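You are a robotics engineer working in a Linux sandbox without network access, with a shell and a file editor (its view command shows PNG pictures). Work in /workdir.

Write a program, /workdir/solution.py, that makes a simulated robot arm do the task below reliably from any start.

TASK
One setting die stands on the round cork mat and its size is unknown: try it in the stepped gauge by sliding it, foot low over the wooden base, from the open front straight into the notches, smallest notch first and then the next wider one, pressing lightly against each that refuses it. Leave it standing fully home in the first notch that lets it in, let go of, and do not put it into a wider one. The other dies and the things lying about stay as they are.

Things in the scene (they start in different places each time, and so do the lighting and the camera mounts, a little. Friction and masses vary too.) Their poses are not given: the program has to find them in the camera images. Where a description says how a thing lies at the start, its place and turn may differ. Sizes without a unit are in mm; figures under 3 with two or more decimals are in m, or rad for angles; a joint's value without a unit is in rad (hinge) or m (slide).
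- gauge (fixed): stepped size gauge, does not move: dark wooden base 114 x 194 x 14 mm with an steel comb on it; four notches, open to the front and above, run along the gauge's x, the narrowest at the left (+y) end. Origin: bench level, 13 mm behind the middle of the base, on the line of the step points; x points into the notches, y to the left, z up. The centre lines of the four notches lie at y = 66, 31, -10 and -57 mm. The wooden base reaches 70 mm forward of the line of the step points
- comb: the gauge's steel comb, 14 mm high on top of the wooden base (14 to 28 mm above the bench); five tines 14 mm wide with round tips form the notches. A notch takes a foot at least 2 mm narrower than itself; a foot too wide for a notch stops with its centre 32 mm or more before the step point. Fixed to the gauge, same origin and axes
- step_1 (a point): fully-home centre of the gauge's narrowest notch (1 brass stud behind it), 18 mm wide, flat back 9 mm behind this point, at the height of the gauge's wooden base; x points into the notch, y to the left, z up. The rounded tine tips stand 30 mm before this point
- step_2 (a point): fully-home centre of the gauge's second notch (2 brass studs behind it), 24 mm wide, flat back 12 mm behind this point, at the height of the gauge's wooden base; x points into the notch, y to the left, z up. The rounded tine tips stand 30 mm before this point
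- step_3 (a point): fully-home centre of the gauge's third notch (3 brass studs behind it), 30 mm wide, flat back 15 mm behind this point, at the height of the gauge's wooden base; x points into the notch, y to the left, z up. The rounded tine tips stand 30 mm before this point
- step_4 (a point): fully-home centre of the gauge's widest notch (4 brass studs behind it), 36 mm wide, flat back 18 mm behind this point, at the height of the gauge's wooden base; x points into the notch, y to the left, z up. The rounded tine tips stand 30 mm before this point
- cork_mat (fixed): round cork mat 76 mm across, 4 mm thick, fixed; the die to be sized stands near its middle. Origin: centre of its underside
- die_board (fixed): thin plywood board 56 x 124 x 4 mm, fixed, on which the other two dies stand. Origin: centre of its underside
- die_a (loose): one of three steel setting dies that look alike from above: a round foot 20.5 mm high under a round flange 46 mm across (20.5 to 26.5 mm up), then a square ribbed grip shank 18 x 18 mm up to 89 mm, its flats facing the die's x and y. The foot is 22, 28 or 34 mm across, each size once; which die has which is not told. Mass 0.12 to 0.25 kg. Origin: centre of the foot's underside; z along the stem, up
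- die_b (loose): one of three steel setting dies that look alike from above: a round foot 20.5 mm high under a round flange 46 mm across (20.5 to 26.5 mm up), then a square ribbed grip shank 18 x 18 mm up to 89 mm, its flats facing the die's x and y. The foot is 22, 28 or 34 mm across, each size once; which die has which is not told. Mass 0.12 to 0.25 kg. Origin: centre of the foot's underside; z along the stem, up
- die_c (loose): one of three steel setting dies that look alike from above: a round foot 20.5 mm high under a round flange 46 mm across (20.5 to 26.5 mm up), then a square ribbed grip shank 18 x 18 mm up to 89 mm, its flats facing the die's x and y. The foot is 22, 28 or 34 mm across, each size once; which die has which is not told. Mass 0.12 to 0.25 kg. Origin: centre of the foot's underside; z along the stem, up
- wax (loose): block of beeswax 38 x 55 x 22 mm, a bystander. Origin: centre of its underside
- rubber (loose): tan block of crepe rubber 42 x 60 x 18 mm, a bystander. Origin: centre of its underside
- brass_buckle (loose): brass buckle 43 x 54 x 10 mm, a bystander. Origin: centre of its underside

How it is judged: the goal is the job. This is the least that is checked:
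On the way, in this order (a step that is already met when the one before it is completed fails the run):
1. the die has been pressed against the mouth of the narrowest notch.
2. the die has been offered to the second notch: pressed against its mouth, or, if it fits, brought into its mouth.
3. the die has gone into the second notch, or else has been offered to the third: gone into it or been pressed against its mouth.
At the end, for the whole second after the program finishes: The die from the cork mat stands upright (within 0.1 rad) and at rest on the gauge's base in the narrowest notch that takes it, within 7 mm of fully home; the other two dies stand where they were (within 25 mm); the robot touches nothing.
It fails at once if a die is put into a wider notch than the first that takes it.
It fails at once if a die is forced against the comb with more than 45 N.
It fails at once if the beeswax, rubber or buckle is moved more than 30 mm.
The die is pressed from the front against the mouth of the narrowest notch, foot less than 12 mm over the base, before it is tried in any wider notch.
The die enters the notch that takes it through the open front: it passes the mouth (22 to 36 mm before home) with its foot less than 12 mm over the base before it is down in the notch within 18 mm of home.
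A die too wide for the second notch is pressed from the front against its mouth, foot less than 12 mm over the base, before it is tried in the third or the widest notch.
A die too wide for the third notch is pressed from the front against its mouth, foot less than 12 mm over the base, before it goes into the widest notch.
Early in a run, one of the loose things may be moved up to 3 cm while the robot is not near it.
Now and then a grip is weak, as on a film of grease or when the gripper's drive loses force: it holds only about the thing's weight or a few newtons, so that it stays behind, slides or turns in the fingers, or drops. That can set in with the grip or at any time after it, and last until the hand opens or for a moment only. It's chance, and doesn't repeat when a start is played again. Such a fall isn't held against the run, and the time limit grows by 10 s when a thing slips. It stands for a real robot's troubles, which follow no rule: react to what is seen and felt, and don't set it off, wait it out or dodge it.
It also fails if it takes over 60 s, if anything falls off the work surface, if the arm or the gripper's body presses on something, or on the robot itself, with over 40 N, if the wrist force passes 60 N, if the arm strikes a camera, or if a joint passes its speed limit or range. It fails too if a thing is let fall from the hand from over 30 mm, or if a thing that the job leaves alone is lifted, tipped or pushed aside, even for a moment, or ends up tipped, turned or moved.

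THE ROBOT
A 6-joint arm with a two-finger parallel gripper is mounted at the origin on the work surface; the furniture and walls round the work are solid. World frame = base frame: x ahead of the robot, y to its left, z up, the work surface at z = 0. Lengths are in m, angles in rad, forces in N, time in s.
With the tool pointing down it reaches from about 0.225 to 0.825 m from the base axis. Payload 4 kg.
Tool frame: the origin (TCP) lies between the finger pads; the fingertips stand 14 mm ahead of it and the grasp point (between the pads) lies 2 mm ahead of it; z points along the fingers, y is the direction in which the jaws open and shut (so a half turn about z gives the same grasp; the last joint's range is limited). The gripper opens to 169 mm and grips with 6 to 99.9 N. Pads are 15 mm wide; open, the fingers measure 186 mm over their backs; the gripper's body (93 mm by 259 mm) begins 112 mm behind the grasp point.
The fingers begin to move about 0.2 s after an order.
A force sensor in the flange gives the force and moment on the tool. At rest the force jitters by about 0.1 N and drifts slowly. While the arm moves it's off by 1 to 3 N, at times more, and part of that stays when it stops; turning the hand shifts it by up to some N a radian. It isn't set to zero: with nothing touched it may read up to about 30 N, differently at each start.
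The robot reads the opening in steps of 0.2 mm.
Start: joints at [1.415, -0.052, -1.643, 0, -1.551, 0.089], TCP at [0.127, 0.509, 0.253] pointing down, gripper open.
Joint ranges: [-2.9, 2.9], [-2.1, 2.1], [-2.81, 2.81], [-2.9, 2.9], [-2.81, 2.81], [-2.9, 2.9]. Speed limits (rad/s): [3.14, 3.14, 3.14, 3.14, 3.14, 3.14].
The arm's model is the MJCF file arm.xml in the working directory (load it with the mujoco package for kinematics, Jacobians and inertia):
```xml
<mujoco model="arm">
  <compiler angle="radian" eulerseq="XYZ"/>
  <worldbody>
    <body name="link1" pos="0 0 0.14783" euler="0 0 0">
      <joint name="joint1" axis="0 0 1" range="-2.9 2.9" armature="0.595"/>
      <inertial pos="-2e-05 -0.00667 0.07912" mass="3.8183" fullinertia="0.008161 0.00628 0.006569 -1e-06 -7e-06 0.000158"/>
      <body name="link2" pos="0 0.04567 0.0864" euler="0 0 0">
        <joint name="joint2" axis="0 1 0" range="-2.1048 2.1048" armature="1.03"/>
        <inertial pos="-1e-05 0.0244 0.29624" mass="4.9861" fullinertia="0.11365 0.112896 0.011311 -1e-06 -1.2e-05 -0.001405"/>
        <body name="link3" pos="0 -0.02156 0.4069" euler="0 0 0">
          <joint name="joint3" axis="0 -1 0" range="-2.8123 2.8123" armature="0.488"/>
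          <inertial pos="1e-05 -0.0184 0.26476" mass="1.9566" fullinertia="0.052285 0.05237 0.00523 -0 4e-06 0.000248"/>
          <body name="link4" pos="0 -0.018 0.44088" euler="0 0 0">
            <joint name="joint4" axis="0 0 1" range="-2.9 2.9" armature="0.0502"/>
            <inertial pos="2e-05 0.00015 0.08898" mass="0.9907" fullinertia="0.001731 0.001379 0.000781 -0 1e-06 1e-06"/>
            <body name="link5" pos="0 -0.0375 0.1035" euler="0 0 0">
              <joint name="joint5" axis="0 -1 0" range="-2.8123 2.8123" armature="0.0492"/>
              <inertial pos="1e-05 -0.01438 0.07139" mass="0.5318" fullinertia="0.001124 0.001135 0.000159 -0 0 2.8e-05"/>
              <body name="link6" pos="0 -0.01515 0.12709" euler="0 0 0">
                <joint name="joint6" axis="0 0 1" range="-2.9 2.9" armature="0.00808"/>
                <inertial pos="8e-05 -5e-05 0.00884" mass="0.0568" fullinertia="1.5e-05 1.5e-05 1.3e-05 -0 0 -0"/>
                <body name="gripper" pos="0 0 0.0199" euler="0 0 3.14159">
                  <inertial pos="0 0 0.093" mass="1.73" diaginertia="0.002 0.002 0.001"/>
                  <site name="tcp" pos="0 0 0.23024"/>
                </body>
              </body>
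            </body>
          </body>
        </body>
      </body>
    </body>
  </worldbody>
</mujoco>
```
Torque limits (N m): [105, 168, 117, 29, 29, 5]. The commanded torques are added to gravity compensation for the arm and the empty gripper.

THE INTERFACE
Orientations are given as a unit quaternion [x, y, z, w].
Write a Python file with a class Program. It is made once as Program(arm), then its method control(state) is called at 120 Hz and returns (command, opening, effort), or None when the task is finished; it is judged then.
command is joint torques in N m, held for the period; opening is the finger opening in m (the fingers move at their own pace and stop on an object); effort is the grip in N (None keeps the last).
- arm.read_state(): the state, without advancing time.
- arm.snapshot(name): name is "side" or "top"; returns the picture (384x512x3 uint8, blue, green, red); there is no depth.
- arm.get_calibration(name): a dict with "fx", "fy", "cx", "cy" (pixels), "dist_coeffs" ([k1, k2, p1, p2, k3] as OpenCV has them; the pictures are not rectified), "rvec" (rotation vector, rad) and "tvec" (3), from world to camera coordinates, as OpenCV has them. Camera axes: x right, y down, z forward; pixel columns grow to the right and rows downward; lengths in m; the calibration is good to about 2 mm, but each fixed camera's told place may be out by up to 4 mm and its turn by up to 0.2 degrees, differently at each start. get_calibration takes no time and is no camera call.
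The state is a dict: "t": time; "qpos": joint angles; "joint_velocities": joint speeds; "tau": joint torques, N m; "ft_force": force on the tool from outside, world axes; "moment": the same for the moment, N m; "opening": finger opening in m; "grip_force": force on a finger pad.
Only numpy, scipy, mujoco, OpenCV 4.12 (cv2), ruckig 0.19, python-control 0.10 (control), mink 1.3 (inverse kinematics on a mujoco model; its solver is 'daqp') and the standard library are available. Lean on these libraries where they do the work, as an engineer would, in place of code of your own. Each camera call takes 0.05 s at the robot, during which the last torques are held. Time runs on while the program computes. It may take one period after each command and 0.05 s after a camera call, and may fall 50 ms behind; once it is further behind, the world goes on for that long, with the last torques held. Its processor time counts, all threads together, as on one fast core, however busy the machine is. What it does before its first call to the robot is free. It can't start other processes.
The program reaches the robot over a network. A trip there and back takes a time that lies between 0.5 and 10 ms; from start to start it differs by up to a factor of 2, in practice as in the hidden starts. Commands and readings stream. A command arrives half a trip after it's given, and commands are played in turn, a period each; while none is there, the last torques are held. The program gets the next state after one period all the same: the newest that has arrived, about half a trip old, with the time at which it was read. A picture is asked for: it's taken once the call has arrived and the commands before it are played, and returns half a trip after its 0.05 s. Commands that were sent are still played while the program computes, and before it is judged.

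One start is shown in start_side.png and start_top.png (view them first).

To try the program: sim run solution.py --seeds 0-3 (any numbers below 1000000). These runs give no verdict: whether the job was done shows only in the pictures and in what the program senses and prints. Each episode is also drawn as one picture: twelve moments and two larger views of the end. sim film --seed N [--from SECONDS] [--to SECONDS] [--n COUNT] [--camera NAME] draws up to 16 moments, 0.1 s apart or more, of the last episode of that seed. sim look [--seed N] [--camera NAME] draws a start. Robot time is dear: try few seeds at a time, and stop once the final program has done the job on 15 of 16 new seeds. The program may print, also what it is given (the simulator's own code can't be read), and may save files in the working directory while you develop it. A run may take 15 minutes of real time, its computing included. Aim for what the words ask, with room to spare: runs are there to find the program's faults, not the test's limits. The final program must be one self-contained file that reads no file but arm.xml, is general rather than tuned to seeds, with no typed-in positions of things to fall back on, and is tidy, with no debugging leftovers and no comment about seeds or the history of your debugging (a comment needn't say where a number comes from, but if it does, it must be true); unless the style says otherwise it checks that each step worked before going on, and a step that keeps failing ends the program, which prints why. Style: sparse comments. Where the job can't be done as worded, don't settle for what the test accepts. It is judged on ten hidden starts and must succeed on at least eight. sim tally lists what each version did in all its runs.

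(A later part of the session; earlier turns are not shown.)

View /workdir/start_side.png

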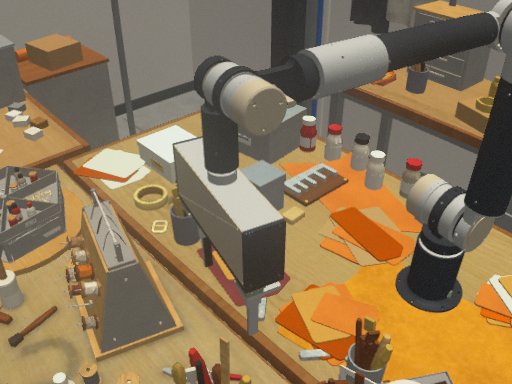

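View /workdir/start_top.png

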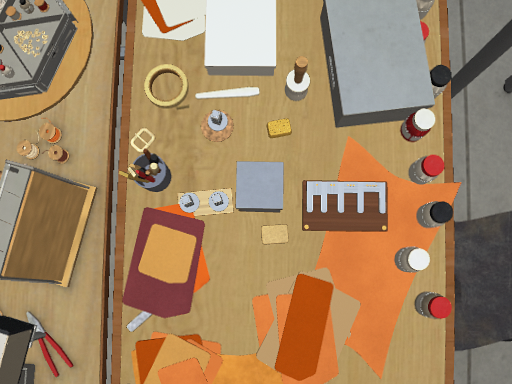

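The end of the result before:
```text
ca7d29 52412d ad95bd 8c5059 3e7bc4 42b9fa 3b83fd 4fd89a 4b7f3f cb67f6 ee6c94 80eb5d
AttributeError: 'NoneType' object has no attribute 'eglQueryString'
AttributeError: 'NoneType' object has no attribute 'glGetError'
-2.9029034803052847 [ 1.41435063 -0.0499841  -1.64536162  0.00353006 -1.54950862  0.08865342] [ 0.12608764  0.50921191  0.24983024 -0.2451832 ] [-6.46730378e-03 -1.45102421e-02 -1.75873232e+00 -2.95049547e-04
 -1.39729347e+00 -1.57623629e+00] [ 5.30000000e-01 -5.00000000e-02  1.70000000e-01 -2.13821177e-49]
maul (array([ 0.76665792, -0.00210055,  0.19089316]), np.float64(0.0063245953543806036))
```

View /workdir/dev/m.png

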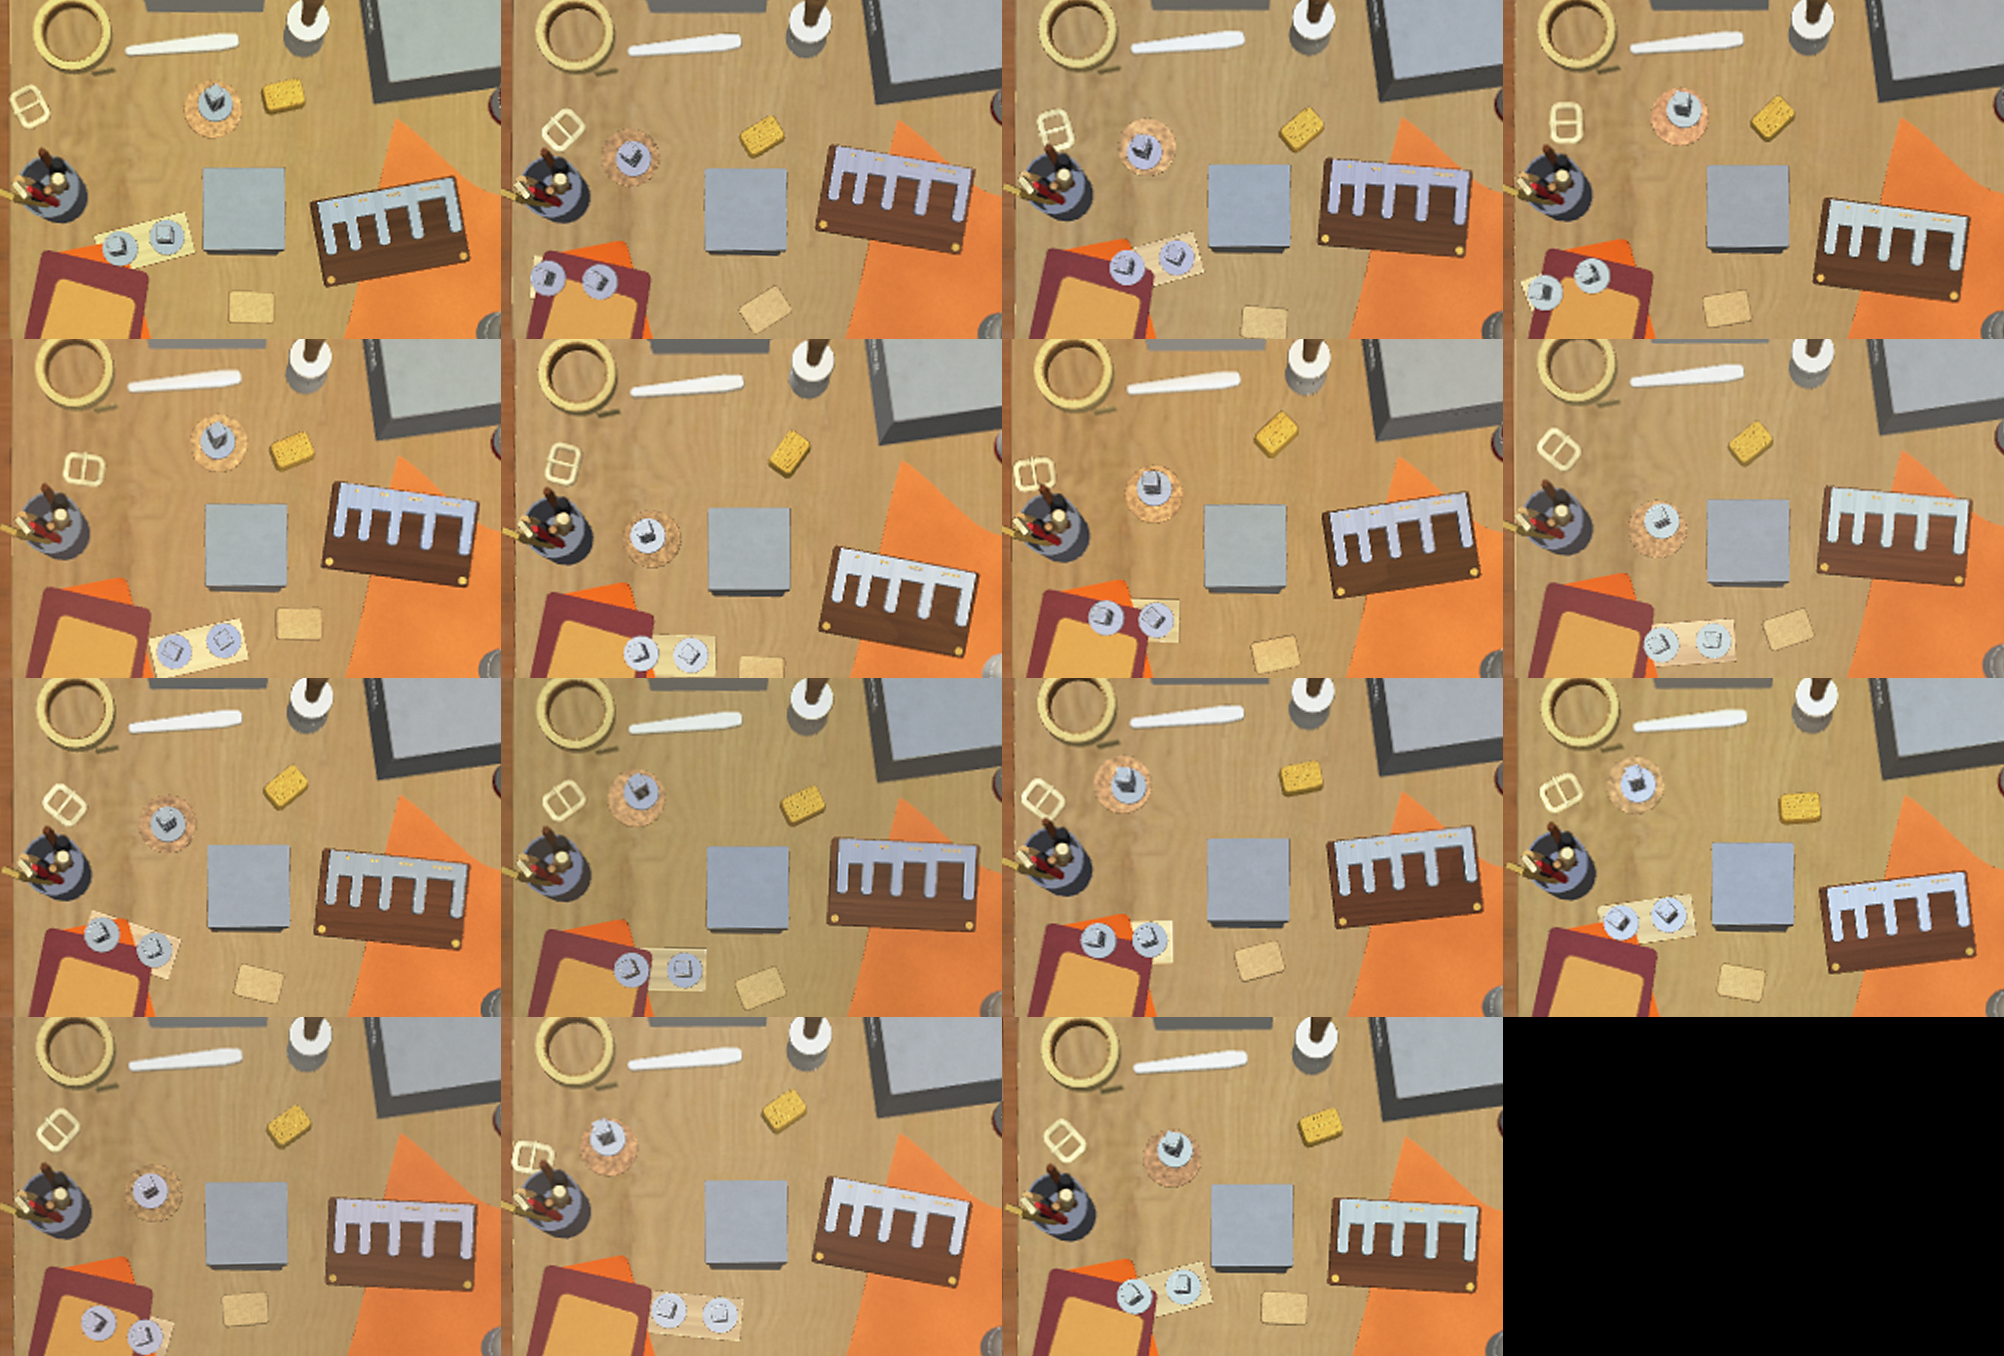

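```bash
cd /workdir; cat > dev/vis.py <<'E'
"""Size the die from the cork mat in the stepped gauge and leave it in the first notch that takes it."""
from collections import deque

import cv2
import mink
import mujoco
import numpy as np
import ruckig
from scipy import ndimage
from scipy.interpolate import CubicSpline
from scipy.sparse import coo_matrix
from scipy.sparse.csgraph import dijkstra

DT = 1 / 120

# Gauge, in its own frame.
NOTCH_Y = (0.066, 0.031, -0.010, -0.057)
NOTCH_WIDTH = (0.018, 0.024, 0.030, 0.036)
BASE_FRONT, BASE_BACK, BASE_HALF = -0.070, 0.044, 0.097
BASE_TOP, COMB_TOP = 0.014, 0.028
TINE_TIP, TINE_RADIUS = -0.030, 0.007

# Die and mat.
FLANGE_RADIUS, FLANGE_TOP = 0.023, 0.0265
SHANK, DIE_TOP = 0.018, 0.089
MAT_RADIUS, MAT_TOP = 0.038, 0.004

# The part of the bench within the arm's reach ahead of it.
BENCH_CENTRE, BENCH_HALF = np.array([0.5, 0.0]), 0.42


class Failure(Exception):
    """The job cannot go on."""


def rot(angle):
    c, s = np.cos(angle), np.sin(angle)
    return np.array([[c, -s], [s, c]])


def wrap(angle, period):
    return (angle + period / 2) % period - period / 2


class Grid:
    """A square raster on the bench; columns run along its own x, rows along its own y."""

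    def __init__(self, centre, half, step, yaw=0.0):
        self.step, self.n = step, 2 * round(half / step) + 1
        self.axes = rot(yaw) * step
        self.corner = np.asarray(centre) - self.axes @ np.full(2, self.n // 2)

    def point(self, cell):
        return self.corner + np.asarray(cell) @ self.axes.T

    def cell(self, point):
        return (np.asarray(point) - self.corner) @ np.linalg.inv(self.axes).T

    def points(self):
        return self.point(np.stack(np.meshgrid(np.arange(self.n), np.arange(self.n)), -1))


class Camera:
    def __init__(self, calibration):
        c = calibration
        self.K = np.array([[c["fx"], 0, c["cx"]], [0, c["fy"], c["cy"]], [0, 0, 1]])
        self.dist = np.array(c["dist_coeffs"], float)
        self.rvec, self.tvec = np.array(c["rvec"], float), np.array(c["tvec"], float)
        self.R = cv2.Rodrigues(self.rvec)[0]
        self.place = -self.R.T @ self.tvec

    def pixel(self, point):
        return cv2.projectPoints(np.array([point], float), self.rvec, self.tvec, self.K, self.dist)[0].ravel()

    def rectify(self, picture, grid, z):
        """The picture resampled onto the grid, laid at height z."""
        homography = np.column_stack([self.R[:, :2] @ grid.axes, self.R @ [*grid.corner, z] + self.tvec])
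        maps = cv2.initUndistortRectifyMap(self.K, self.dist, np.linalg.inv(homography), np.eye(3),
                                           (grid.n, grid.n), cv2.CV_32FC1)
        return cv2.remap(picture, *maps, cv2.INTER_LINEAR, borderMode=cv2.BORDER_REPLICATE)

    def cast(self, xy, z, plane):
        """Where points at height z appear in a view rectified at another height."""
        return self.place[:2] + (xy - self.place[:2]) * (self.place[2] - plane) / (self.place[2] - z)


class Gauge:
    def __init__(self, origin, yaw):
        self.origin, self.yaw, self.axes = origin, yaw, rot(yaw)

    def world(self, xy):
        return self.origin + np.asarray(xy) @ self.axes.T

    def local(self, xy):
        return (np.asarray(xy) - self.origin) @ self.axes

    def covers(self, xy, margin=0.0):
        x, y = np.moveaxis(self.local(xy), -1, 0)
        return (x > BASE_FRONT - margin) & (x < BASE_BACK + margin) & (abs(y) < BASE_HALF + margin)


def comb_template(step):
    """The comb seen from above within the base's outline, and the gauge point of its first cell."""
    first = np.array([BASE_FRONT + 0.008, -BASE_HALF + 0.003])
    x, y = np.meshgrid(np.arange(first[0], BASE_BACK - 0.012, step), np.arange(first[1], -first[1], step))
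    tines = [c + w / 2 + TINE_RADIUS for c, w in zip(NOTCH_Y, NOTCH_WIDTH)]
    tines.append(NOTCH_Y[-1] - NOTCH_WIDTH[-1] / 2 - TINE_RADIUS)
    ahead = np.minimum(x - TINE_TIP - TINE_RADIUS, 0)
    inside = [TINE_RADIUS - np.hypot(ahead, y - t) for t in tines]
    inside += [np.minimum(x - w / 2, w / 2 + TINE_RADIUS - abs(y - c)) for c, w in zip(NOTCH_Y, NOTCH_WIDTH)]
    return np.clip(np.max(inside, 0) / (3 * step) + 0.5, 0, 1).astype(np.float32), first


def is_grey(picture):
    return picture[..., 0] > 0.85 * picture[..., 2]


class Scene:
    """What the top camera knows about the bench."""

    def __init__(self, camera, picture):
        self.camera = camera
        self.reference = picture.astype(np.float32)
        self.gauge = self.find_gauge()
        comb = camera.rectify(self.reference, Grid(self.gauge.world([0.026, 0]), 0.004, 0.001), COMB_TOP)
        self.steel = np.median(comb, (0, 1))
        bench = camera.rectify(self.reference, Grid(BENCH_CENTRE, 0.2, 0.004), 0)
        self.wood = np.median(bench[~is_grey(bench)], 0)
        self.mat = self.find_mat()
        hole = np.zeros(picture.shape[:2], np.uint8)
        cv2.circle(hole, np.round(camera.pixel([*self.mat, MAT_TOP + FLANGE_TOP])).astype(int), 20, 1, -1)
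        hole = cv2.dilate(hole & is_grey(self.reference), np.ones((3, 3), np.uint8))
        self.background = cv2.inpaint(picture, hole, 3, cv2.INPAINT_TELEA).astype(np.float32)

    def find_gauge(self):
        blue = np.ascontiguousarray(self.reference[..., 0])

        def search(centre, half, step, yaws):
            template, first = comb_template(step)
            found = []
            for yaw in yaws:
                grid = Grid(centre, half, step, yaw)
                match = cv2.matchTemplate(self.camera.rectify(blue, grid, COMB_TOP), template, cv2.TM_CCOEFF_NORMED)
                _, score, _, cell = cv2.minMaxLoc(match)
                found.append((score, grid.point(cell) - rot(yaw) @ first, yaw))
            return max(found, key=lambda f: f[0])

        _, origin, yaw = search(BENCH_CENTRE, BENCH_HALF, 0.005, np.arange(-np.pi, np.pi, 0.1))
        _, origin, yaw = search(origin, 0.105, 0.001, yaw + np.linspace(-0.08, 0.08, 9))
        score, origin, yaw = search(origin, 0.100, 0.0005, yaw + np.linspace(-0.015, 0.015, 7))
        self.score = score
        if score < 0.7:
            raise Failure("the gauge is not to be seen")
        return Gauge(origin, yaw)

    def find_mat(self):
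        """The place of the flange-sized steel disc that has the most cork round it."""
        grid = Grid(BENCH_CENTRE, BENCH_HALF, 0.002)
        view = self.camera.rectify(self.reference, grid, MAT_TOP + FLANGE_TOP)
        tint = cv2.GaussianBlur(view, (0, 0), 1) / self.wood + 1e-3
        red, blue = tint[..., 2] / tint[..., 1], tint[..., 0] / tint[..., 1]
        cork = (red > 1.04) & (red < 1.3) & (blue > 0.85) & (blue < 1.25)
        _, _, stats, centres = cv2.connectedComponentsWithStats(is_grey(view).astype(np.uint8))
        size = stats[:, cv2.CC_STAT_AREA] * grid.step ** 2 / (np.pi * FLANGE_RADIUS ** 2)
        points, found = grid.points(), []
        for centre in grid.point(centres[(size > 0.7) & (size < 1.4)]):
            radius = np.linalg.norm(points - centre, axis=-1)
            found.append((cork[(radius > FLANGE_RADIUS + 0.003) & (radius < MAT_RADIUS - 0.003)].mean(), centre))
        self.found = found
        share, centre = max(found, key=lambda f: f[0], default=(0, None))
        if share < 0.3:
            raise Failure("no die is to be seen on a cork mat")
        return centre

    def ground(self, xy):
        if self.gauge.covers(xy):
            return BASE_TOP
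        return MAT_TOP if np.linalg.norm(xy - self.mat) < MAT_RADIUS else 0.0

    def relight(self, picture):
        """The picture brought to the light of the first one."""
        gain = np.median((self.reference[::6, ::6] + 1) / (picture[::6, ::6] + 1.0), (0, 1))
        return (picture * gain).astype(np.float32)

    def draw_die(self, xy, yaw, ground):
        """Colours and coverage of an upright die in a 1 mm view rectified at its flange."""
        fine = Grid(xy, 0.042, 0.0005)
        root = xy + np.array([[1, 1], [1, -1], [-1, -1], [-1, 1]]) @ rot(yaw).T * SHANK / 2
        top = self.camera.cast(root, ground + DIE_TOP, ground + FLANGE_TOP)
        layers = np.zeros((fine.n, fine.n, 2), np.float32)
        cv2.circle(layers, (fine.n // 2, fine.n // 2), round(FLANGE_RADIUS / fine.step), (1, 1), -1)
        for outline, shade in ((np.vstack([root, top]), 0.4), (top, 0.95)):
            cv2.fillConvexPoly(layers, cv2.convexHull(np.round(fine.cell(outline)).astype(np.int32)), (shade, 1))
        shade, cover = cv2.split(np.ascontiguousarray(cv2.GaussianBlur(layers, (0, 0), 2)[::2, ::2]))
        return shade / np.maximum(cover, 1e-3), cover

    def find_die(self, picture, near, reach):
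        """Place and turn of the upright die within reach of a point, or None."""
        picture, xy = self.relight(picture), near
        for half, yaws in ((reach, (0, np.pi / 4)), (0.006, np.arange(0, np.pi / 2, np.pi / 36))):
            ground, grid = self.ground(xy), Grid(xy, half + 0.042, 0.001)
            view = self.camera.rectify(picture, grid, ground + FLANGE_TOP)
            change = ((view - self.camera.rectify(self.background, grid, ground + FLANGE_TOP)) ** 2).sum(-1)
            power, lit = (view ** 2).sum(-1), view @ self.steel
            found = []
            for yaw in yaws:
                shade, cover = self.draw_die(xy, yaw, ground)
                bare = cv2.matchTemplate(change, cover, cv2.TM_CCORR)
                misfit = (cv2.matchTemplate(power, cover, cv2.TM_CCORR)
                          - 2 * cv2.matchTemplate(lit, cover * shade, cv2.TM_CCORR)
                          + (cover * shade ** 2).sum() * self.steel @ self.steel)
                _, gain, _, cell = cv2.minMaxLoc(bare - misfit)
                found.append((gain, misfit[cell[::-1]] / bare[cell[::-1]], grid.point(np.add(cell, len(cover) // 2)), yaw))
            _, ratio, xy, yaw = max(found, key=lambda f: f[0])
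        self.ratio = ratio
        return (xy, yaw) if ratio < 0.6 else None

    def clearances(self, picture, die):
        """A grid with each cell's distance to tall (grey) things and to anything else lying on the bench."""
        grid = Grid(BENCH_CENTRE, BENCH_HALF, 0.005)
        points, picture = grid.points(), cv2.GaussianBlur(self.relight(picture), (0, 0), 0.8)
        low, high = (self.camera.rectify(picture, grid, z) for z in (0.01, 0.09))
        own = np.linalg.norm(points - die, axis=-1) < MAT_RADIUS + 0.008
        on_gauge = self.gauge.covers(points, 0.008)
        tall = ndimage.binary_opening(is_grey(low) & is_grey(high) & ~own & ~on_gauge, np.ones((2, 2)))
        tint = np.log(low / self.wood + 1e-3)
        odd = np.ptp(tint, axis=-1) > 0.3
        lane = on_gauge & (self.gauge.local(points)[..., 1] > NOTCH_Y[1])
        lying = ndimage.binary_opening((odd & ~own & ~lane & ~is_grey(low)), np.ones((2, 2)))
        return grid, *(ndimage.distance_transform_edt(~mask) * grid.step for mask in (tall, lying))

    def route(self, picture, start, goal):
        """Points of a smooth, low way round the tall things, and beside the lying ones where there is room."""
        grid, tall, lying = self.clearances(picture, start)
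        cost = (1 + 40 * np.clip(1 - tall / 0.050, 0, 1) ** 2 + 1e3 * (tall < FLANGE_RADIUS + 0.010)
                + 6 * np.clip(1 - lying / 0.032, 0, 0.5)).ravel()
        index = np.arange(grid.n ** 2).reshape(grid.n, grid.n)
        inner = index[2:-2, 2:-2].ravel()
        hops = np.array([(0, 1), (1, 0), (1, 1), (1, -1), (1, 2), (2, 1), (1, -2), (2, -1)])
        a = np.tile(inner, len(hops))
        b = a + np.repeat(hops @ [grid.n, 1], len(inner))
        weights = (cost[a] + cost[b]) * np.repeat(np.hypot(*hops.T), len(inner))
        first, last = (index[tuple(np.round(grid.cell(p)).astype(int)[::-1])] for p in (start, goal))
        _, onward = dijkstra(coo_matrix((weights, (a, b)), (index.size,) * 2), False, last, True)
        cells = [first]
        while cells[-1] != last:
            cells.append(onward[cells[-1]])
        way = np.vstack([start, grid.point(np.column_stack(np.divmod(cells, grid.n)[::-1]))[1:-1], goal])
        along = np.r_[0, np.cumsum(np.linalg.norm(np.diff(way, axis=0), axis=1))]
        even = np.linspace(0, along[-1], int(along[-1] / grid.step) + 4)
        way = np.column_stack([np.interp(even, along, w) for w in way.T])
        way = ndimage.gaussian_filter1d(np.pad(way, ((12, 12), (0, 0)), "reflect", reflect_type="odd"), 3, axis=0)[12:-12]
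        self.minclear = ndimage.map_coordinates(tall, grid.cell(way).T[::-1], order=1).min()
        if self.minclear < FLANGE_RADIUS + 0.004:
            raise Failure("there is no free way from the die to the gauge")
        return way
E
cat > dev/tv.py <<'E'
import sys,glob,json,time; sys.path.insert(0,'dev')
from vis import *
cv2.setNumThreads(1); np.set_printoptions(precision=3,suppress=True)
ims=[];ds=[]
for f in sorted(glob.glob('dev/g_*.json')):
    c=Camera(json.load(open(f))['top']); im=cv2.imread(f[:-5]+'_top.png')
    t0=time.time(); s=Scene(c,im); t1=time.time(); xy,yaw=s.find_die(im,s.mat,.045); t2=time.time()
    way=s.route(im,xy,s.gauge.world([-.055,.066])); t3=time.time()
    print(f[6:12],s.gauge.origin,round(s.gauge.yaw,3),round(s.score,2),np.array(sorted([a for a,b in s.found])[::-1][:3]),xy,xy-s.mat,round(yaw,2),round(s.ratio,2),round(s.minclear,3),np.diff([t0,t1,t2,t3]))
    g=Grid([.56,.07],.29,.0015); v=c.rectify(im,g,.028)
    grid,tall,lying=s.clearances(im,xy)
    for m,col in((tall,(0,0,255)),(lying,(255,0,0))):
        for p in grid.points()[m==0]: cv2.circle(v,np.round(g.cell(p)).astype(int),0,col,-1)
    cv2.polylines(v,[np.round(g.cell(way)).astype(np.int32)],False,(0,255,0))
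    for y in NOTCH_Y: cv2.circle(v,np.round(g.cell(s.gauge.world([0,y]))).astype(int),5,(0,255,0))
    ims.append(v)
    g=Grid(xy,.04,.00025); v=c.rectify(im,g,.0305)
    root = xy + np.array([[1, 1], [1, -1], [-1, -1], [-1, 1]]) @ rot(yaw).T * SHANK / 2
    for o in (root,c.cast(root,.093,.0305)): cv2.polylines(v,[np.round(g.cell(o)).astype(np.int32)],True,(0,255,0))
    cv2.circle(v,(160,160),92,(0,0,255)); ds.append(v)
for L,n in((ims,'m'),(ds,'z')): cv2.imwrite(f'dev/{n}.png',np.vstack([np.hstack(L[i*5:i*5+5]) for i in range(3)]))
E
python dev/tv.py
```

View /workdir/dev/m.png

View /workdir/dev/z.png

```text
Traceback (most recent call last):
  File "/workdir/dev/tv.py", line 7, in <module>
    t0=time.time(); s=Scene(c,im); t1=time.time(); xy,yaw=s.find_die(im,s.mat,.045); t2=time.time()
                      ~~~~~^^^^^^
  File "/workdir/dev/vis.py", line 129, in __init__
    self.mat = self.find_mat()
               ~~~~~~~~~~~~~^^
  File "/workdir/dev/vis.py", line 172, in find_mat
    raise Failure("no die is to be seen on a cork mat")
vis.Failure: no die is to be seen on a cork mat
```

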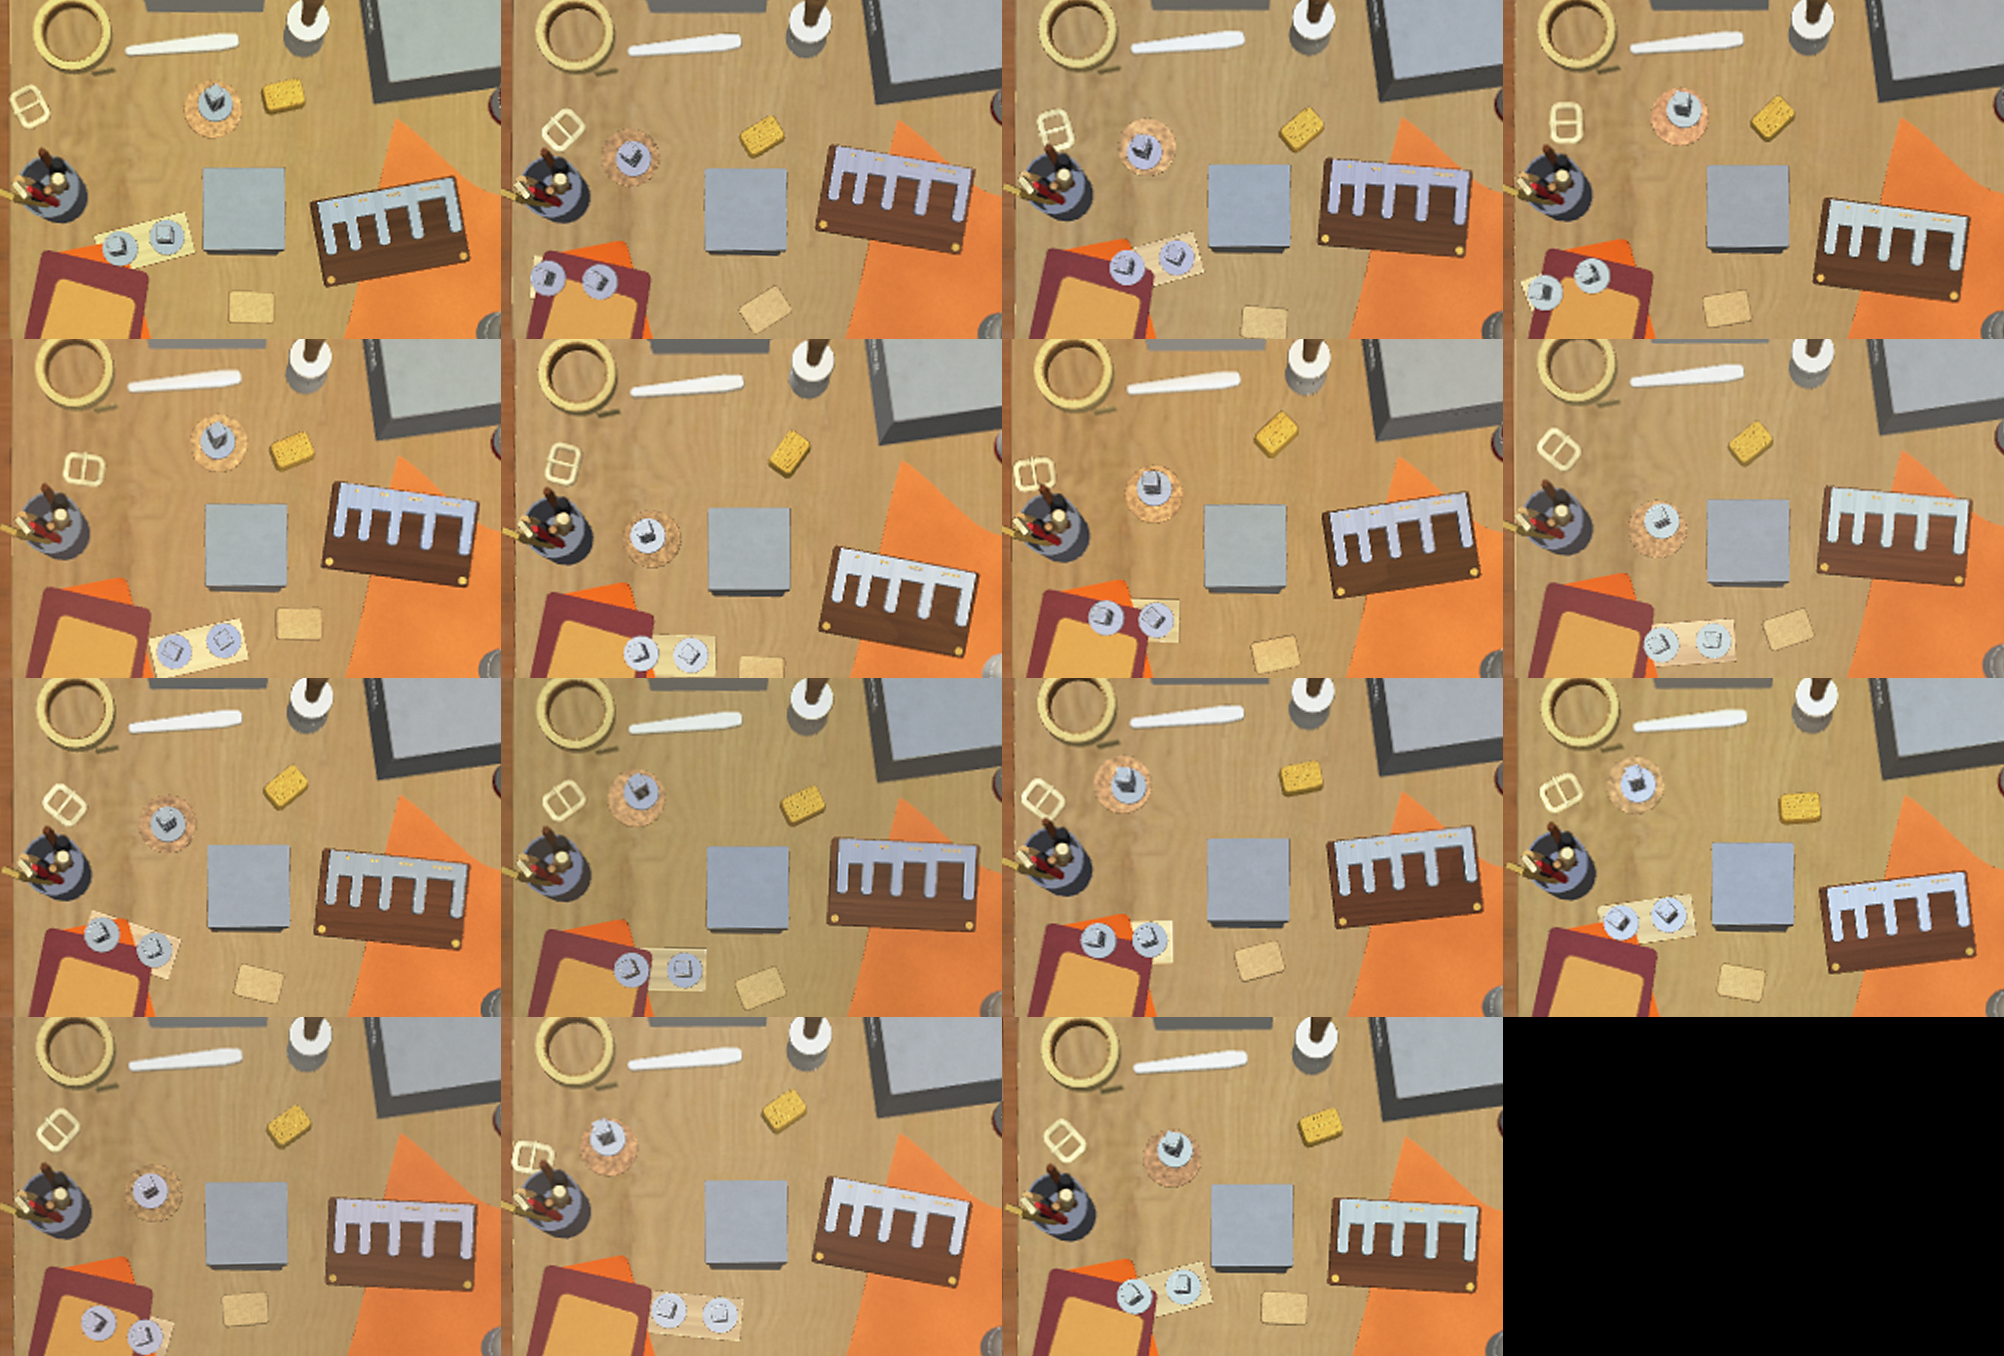

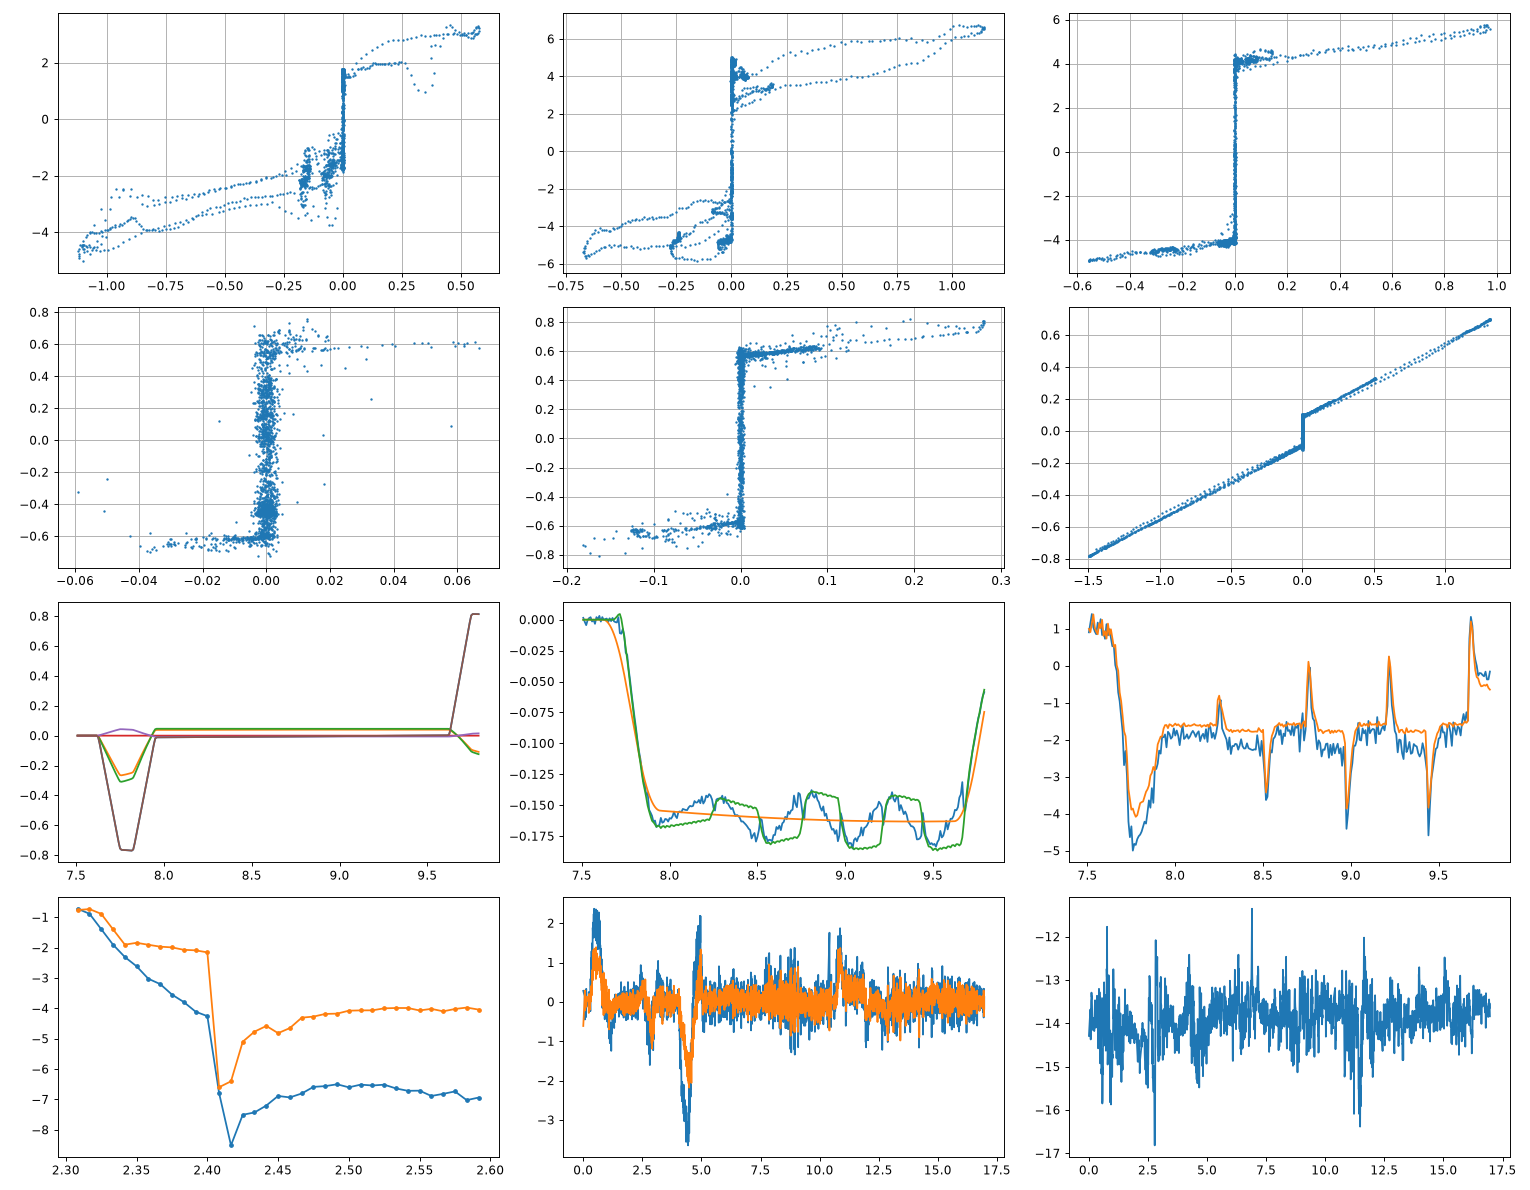

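```bash
cd /workdir; cat > dev/t2.py <<'E'
import sys,glob,json,time; sys.path.insert(0,'dev')
from vis import *
np.set_printoptions(precision=2,suppress=True,linewidth=200)
for f in sorted(glob.glob('dev/g_*.json')):
    c=Camera(json.load(open(f))['top']); im=cv2.imread(f[:-5]+'_top.png').astype('f4')
    bench = c.rectify(im, Grid(BENCH_CENTRE, 0.2, 0.004), 0); wood=np.median(bench[~is_grey(bench)], 0)
    grid = Grid(BENCH_CENTRE, BENCH_HALF, 0.002); view=c.rectify(im,grid,.03)
    _, _, stats, centres = cv2.connectedComponentsWithStats(is_grey(view).astype(np.uint8))
    size = stats[:, cv2.CC_STAT_AREA] * grid.step ** 2 / (np.pi * FLANGE_RADIUS ** 2); k=(size>.6)&(size<1.6)
    print(wood,np.median(bench[~is_grey(bench)]/bench[~is_grey(bench)][:,1:2], 0))
    for sz,ce in zip(size[k],grid.point(centres[k])):
        r=np.linalg.norm(grid.points()-ce,axis=-1); t=view[(r>.026)&(r<.035)]/wood
        print('   ',round(sz,2),ce,np.percentile(t[:,2]/t[:,1],[20,50,80]),np.percentile(t[:,0]/t[:,1],[20,50,80]))
E
python dev/t2.py
```

```text
[ 97.31 157.93 193.36] [0.62 1.   1.21]
    0.88 [ 0.56 -0.27] [0.97 1.1  2.9 ] [0.76 1.02 1.51]
    1.09 [ 0.37 -0.27] [0.85 0.97 0.99] [0.97 1.03 1.43]
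    1.27 [0.76 0.  ] [0.83 0.89 0.98] [1.   1.3  1.47]
    1.33 [0.74 0.16] [0.88 0.98 0.99] [1.01 1.02 1.29]
    0.94 [0.66 0.12] [1.   1.03 1.04] [1.   1.01 1.02]
    0.94 [0.49 0.18] [0.85 0.86 0.99] [1.02 1.09 1.11]
    0.93 [0.48 0.24] [0.85 1.01 1.7 ] [0.97 1.1  1.54]
[103.78 152.91 186.5 ] [0.68 1.   1.21]
    1.04 [ 0.56 -0.27] [0.97 1.14 3.  ] [0.75 1.02 1.42]
    1.52 [0.76 0.  ] [0.83 0.93 0.98] [1.   1.14 1.41]
    1.51 [0.74 0.16] [0.88 0.98 0.99] [1.   1.02 1.27]
    0.97 [0.59 0.23] [1.05 1.05 1.06] [1.02 1.03 1.03]
    0.97 [0.43 0.27] [1.11 1.73 1.8 ] [0.75 0.78 1.52]
    0.98 [0.44 0.34] [0.99 1.11 1.75] [0.96 1.04 1.52]
    0.64 [0.22 0.35] [0.98 0.99 1.08] [1.   1.02 1.48]
[107.48 154.18 185.21] [0.7  1.   1.19]
    0.97 [ 0.56 -0.28] [0.98 1.14 3.  ] [0.76 1.02 1.43]
    1.52 [0.76 0.  ] [0.83 0.91 0.98] [1.   1.19 1.39]
    1.51 [0.74 0.15] [0.9  0.98 0.99] [1.01 1.02 1.21]
    0.99 [0.46 0.17] [0.93 0.94 0.98] [1.01 1.1  1.11]
    0.97 [0.6  0.21] [1.01 1.04 1.05] [1.01 1.02 1.03]
    0.97 [0.45 0.24] [0.97 1.74 1.81] [0.63 1.12 1.53]
    0.65 [0.22 0.35] [0.98 0.99 1.1 ] [1.   1.03 1.48]
[100.67 151.   187.23] [0.67 1.   1.23]
    1.03 [ 0.56 -0.28] [0.97 1.17 2.96] [0.75 1.02 1.46]
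    1.57 [0.76 0.  ] [0.81 0.91 0.98] [1.   1.19 1.45]
    1.44 [0.74 0.16] [0.88 0.98 0.99] [1.01 1.02 1.29]
    0.97 [0.66 0.16] [0.99 1.06 1.09] [1.02 1.06 1.07]
    0.96 [0.44 0.28] [1.11 1.74 1.8 ] [0.6  0.78 1.52]
    0.62 [0.22 0.35] [0.98 0.99 1.2 ] [1.   1.03 1.49]
    0.95 [0.42 0.34] [0.99 1.11 1.74] [0.78 1.02 1.51]
[ 98.03 152.47 195.56] [0.65 1.   1.27]
    0.98 [ 0.56 -0.28] [0.98 1.21 2.83] [0.75 1.01 1.48]
    1.45 [0.76 0.  ] [0.8  0.92 0.98] [0.99 1.16 1.45]
    0.96 [0.41 0.11] [0.83 0.85 0.97] [1.03 1.12 1.15]
    1.33 [0.74 0.15] [0.88 0.98 0.99] [1.01 1.02 1.27]
    0.94 [0.67 0.12] [0.97 0.98 0.99] [0.99 0.99 1.  ]
    0.94 [0.39 0.17] [0.83 0.84 0.99] [1.02 1.13 1.15]
    1.35 [0.54 0.31] [0.81 0.94 1.  ] [1.01 1.19 1.54]
[101.33 153.   191.87] [0.66 1.   1.24]
    1.1 [ 0.56 -0.28] [0.96 1.02 2.91] [0.76 1.01 1.44]
    1.55 [ 0.75 -0.  ] [0.81 0.91 0.98] [1.   1.19 1.43]
    1.45 [0.74 0.15] [0.88 0.97 0.98] [1.02 1.03 1.26]
    0.96 [0.39 0.15] [0.87 0.88 0.98] [1.03 1.07 1.07]
    0.95 [0.54 0.21] [1.02 1.02 1.03] [1.   1.   1.01]
    0.94 [0.39 0.22] [0.88 1.07 1.7 ] [0.77 1.07 1.49]
    0.62 [0.22 0.34] [0.97 0.99 1.08] [1.   1.03 1.47]
[ 97.07 152.17 194.31] [0.64 1.   1.26]
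    1.02 [ 0.56 -0.27] [0.96 1.11 2.88] [0.76 1.02 1.48]
    1.49 [0.76 0.01] [0.81 0.9  0.99] [1.   1.22 1.46]
    1.36 [0.74 0.16] [0.86 0.98 0.99] [1.   1.02 1.32]
    0.97 [0.43 0.2 ] [0.88 0.98 1.66] [1.02 1.12 1.52]
    0.96 [0.6 0.2] [0.99 1.01 1.03] [1.   1.   1.01]
    0.96 [0.44 0.26] [1.05 1.67 1.7 ] [0.5  0.78 1.52]
    0.6 [0.22 0.35] [0.98 1.   1.06] [1.   1.02 1.53]
[106.67 156.23 191.74] [0.69 1.   1.21]
    0.99 [ 0.47 -0.29] [0.95 1.41 1.43] [0.74 0.76 1.38]
    1.01 [ 0.57 -0.28] [0.98 1.16 2.6 ] [0.81 1.02 1.37]
    1.55 [0.77 0.  ] [0.82 0.91 0.98] [1.02 1.18 1.39]
    1.49 [0.75 0.15] [0.86 0.97 0.98] [1.02 1.03 1.29]
    0.98 [0.41 0.13] [0.91 0.96 0.98] [1.02 1.13 1.14]
    0.97 [0.4  0.19] [0.93 0.99 1.54] [0.99 1.13 1.18]
    0.97 [0.56 0.19] [0.98 1.03 1.04] [1.   1.02 1.02]
    1.43 [0.55 0.31] [0.84 0.92 1.  ] [1.01 1.16 1.49]
    0.63 [0.23 0.35] [0.98 0.99 1.17] [1.   1.02 1.42]
[103.84 154.58 191.2 ] [0.67 1.   1.22]
    1.07 [ 0.57 -0.28] [0.97 1.09 2.98] [0.8  1.02 1.45]
    1.55 [0.76 0.  ] [0.81 0.91 0.98] [1.   1.18 1.42]
    1.46 [0.74 0.15] [0.9  0.98 0.99] [1.01 1.02 1.21]
    0.94 [0.61 0.18] [1.03 1.04 1.04] [1.04 1.05 1.05]
    0.94 [0.45 0.2 ] [0.93 0.98 1.74] [1.01 1.12 1.5 ]
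    0.95 [0.47 0.27] [1.   1.74 1.79] [0.59 1.07 1.52]
    0.62 [0.22 0.34] [0.98 0.99 1.11] [1.   1.02 1.48]
[ 97.58 147.78 176.8 ] [0.66 1.   1.18]
    1.08 [ 0.37 -0.28] [0.93 0.99 1.04] [0.97 1.01 1.31]
    0.99 [ 0.77 -0.  ] [0.89 0.93 0.98] [1.02 1.16 1.33]
    1.41 [0.74 0.15] [0.88 0.97 0.98] [1.02 1.03 1.28]
    0.97 [0.42 0.16] [0.92 0.93 0.99] [1.02 1.12 1.15]
    0.91 [0.65 0.22] [1.   1.05 1.06] [1.02 1.05 1.06]
    0.95 [0.42 0.23] [0.95 1.12 1.55] [0.82 1.15 1.48]
    1.0 [0.54 0.31] [0.83 0.93 0.98] [1.13 1.36 1.66]
    0.63 [0.22 0.35] [0.98 1.   1.06] [0.99 1.01 1.46]
[105.15 153.76 188.16] [0.69 1.   1.21]
    1.08 [ 0.57 -0.28] [0.96 1.03 3.04] [0.78 1.03 1.46]
    1.52 [0.75 0.15] [0.89 0.98 0.99] [1.01 1.02 1.26]
    0.97 [0.46 0.21] [0.87 0.99 1.75] [1.   1.11 1.51]
    1.02 [0.66 0.24] [1.01 1.04 1.05] [1.01 1.02 1.03]
    0.97 [0.46 0.27] [1.11 1.74 1.81] [0.47 0.85 1.52]
    0.64 [0.23 0.35] [0.98 0.99 1.16] [1.01 1.02 1.48]
[103.72 159.1  190.3 ] [0.66 1.   1.19]
    1.14 [ 0.37 -0.28] [0.9  0.98 1.12] [0.97 1.03 1.34]
    0.98 [ 0.77 -0.01] [0.89 0.94 0.99] [0.99 1.15 1.36]
    1.41 [0.74 0.15] [0.88 0.98 0.99] [1.   1.02 1.29]
    1.01 [0.49 0.18] [0.89 0.91 0.99] [1.02 1.18 1.19]
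    1.03 [0.66 0.22] [1.01 1.02 1.02] [1.05 1.06 1.07]
    0.97 [0.48 0.25] [0.9  1.   1.76] [0.98 1.18 1.22]
    0.63 [0.22 0.34] [0.98 0.99 1.08] [1.01 1.03 1.58]
[101.53 148.25 181.75] [0.69 1.   1.21]
    0.96 [ 0.47 -0.3 ] [0.99 1.42 1.45] [0.76 0.79 1.36]
    0.98 [ 0.57 -0.28] [0.98 1.18 2.44] [0.8  1.02 1.36]
    1.57 [0.76 0.  ] [0.82 0.91 0.98] [1.02 1.18 1.39]
    1.49 [0.74 0.15] [0.87 0.97 0.98] [1.02 1.04 1.29]
    0.95 [0.57 0.2 ] [1.02 1.02 1.02] [0.98 0.99 1.  ]
    0.94 [0.38 0.21] [0.95 1.11 1.54] [0.78 1.02 1.13]
    0.92 [0.4  0.27] [1.11 1.12 1.23] [0.78 0.78 0.92]
    1.44 [0.54 0.31] [0.85 0.93 1.  ] [1.01 1.14 1.5 ]
    0.63 [0.22 0.34] [0.98 0.99 1.08] [0.99 1.01 1.46]
[109.12 157.9  193.  ] [0.7  1.   1.21]
    1.45 [ 0.47 -0.31] [0.87 0.92 1.18] [1.   1.35 1.43]
    1.01 [ 0.57 -0.28] [0.97 1.17 2.72] [0.78 1.02 1.38]
    1.3 [ 0.37 -0.27] [0.88 0.96 1.33] [0.84 1.17 1.32]
    1.57 [0.76 0.  ] [0.83 0.9  0.98] [1.02 1.22 1.39]
    1.51 [0.74 0.15] [0.89 0.97 0.98] [1.03 1.05 1.24]
    0.97 [0.41 0.12] [0.94 0.95 0.97] [1.02 1.09 1.1 ]
    0.97 [0.42 0.18] [0.94 0.96 1.03] [1.02 1.1  1.13]
    1.02 [0.64 0.26] [1.   1.06 1.06] [1.   1.03 1.04]
    1.44 [0.54 0.31] [0.85 0.95 1.  ] [1.01 1.15 1.43]
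    0.63 [0.22 0.35] [0.99 1.   1.12] [1.   1.02 1.37]
[107.5  158.06 192.  ] [0.68 1.   1.2 ]
    1.05 [ 0.56 -0.28] [0.97 1.08 3.01] [0.77 1.02 1.43]
    1.51 [0.74 0.15] [0.9  0.98 0.99] [1.   1.02 1.23]
    0.98 [0.45 0.16] [0.89 0.91 0.98] [1.02 1.1  1.11]
    0.99 [0.63 0.18] [0.99 1.05 1.06] [1.01 1.05 1.06]
    0.97 [0.44 0.23] [0.94 1.14 1.78] [0.77 1.1  1.51]
    0.65 [0.22 0.34] [0.98 0.99 1.1 ] [1.   1.03 1.47]
```

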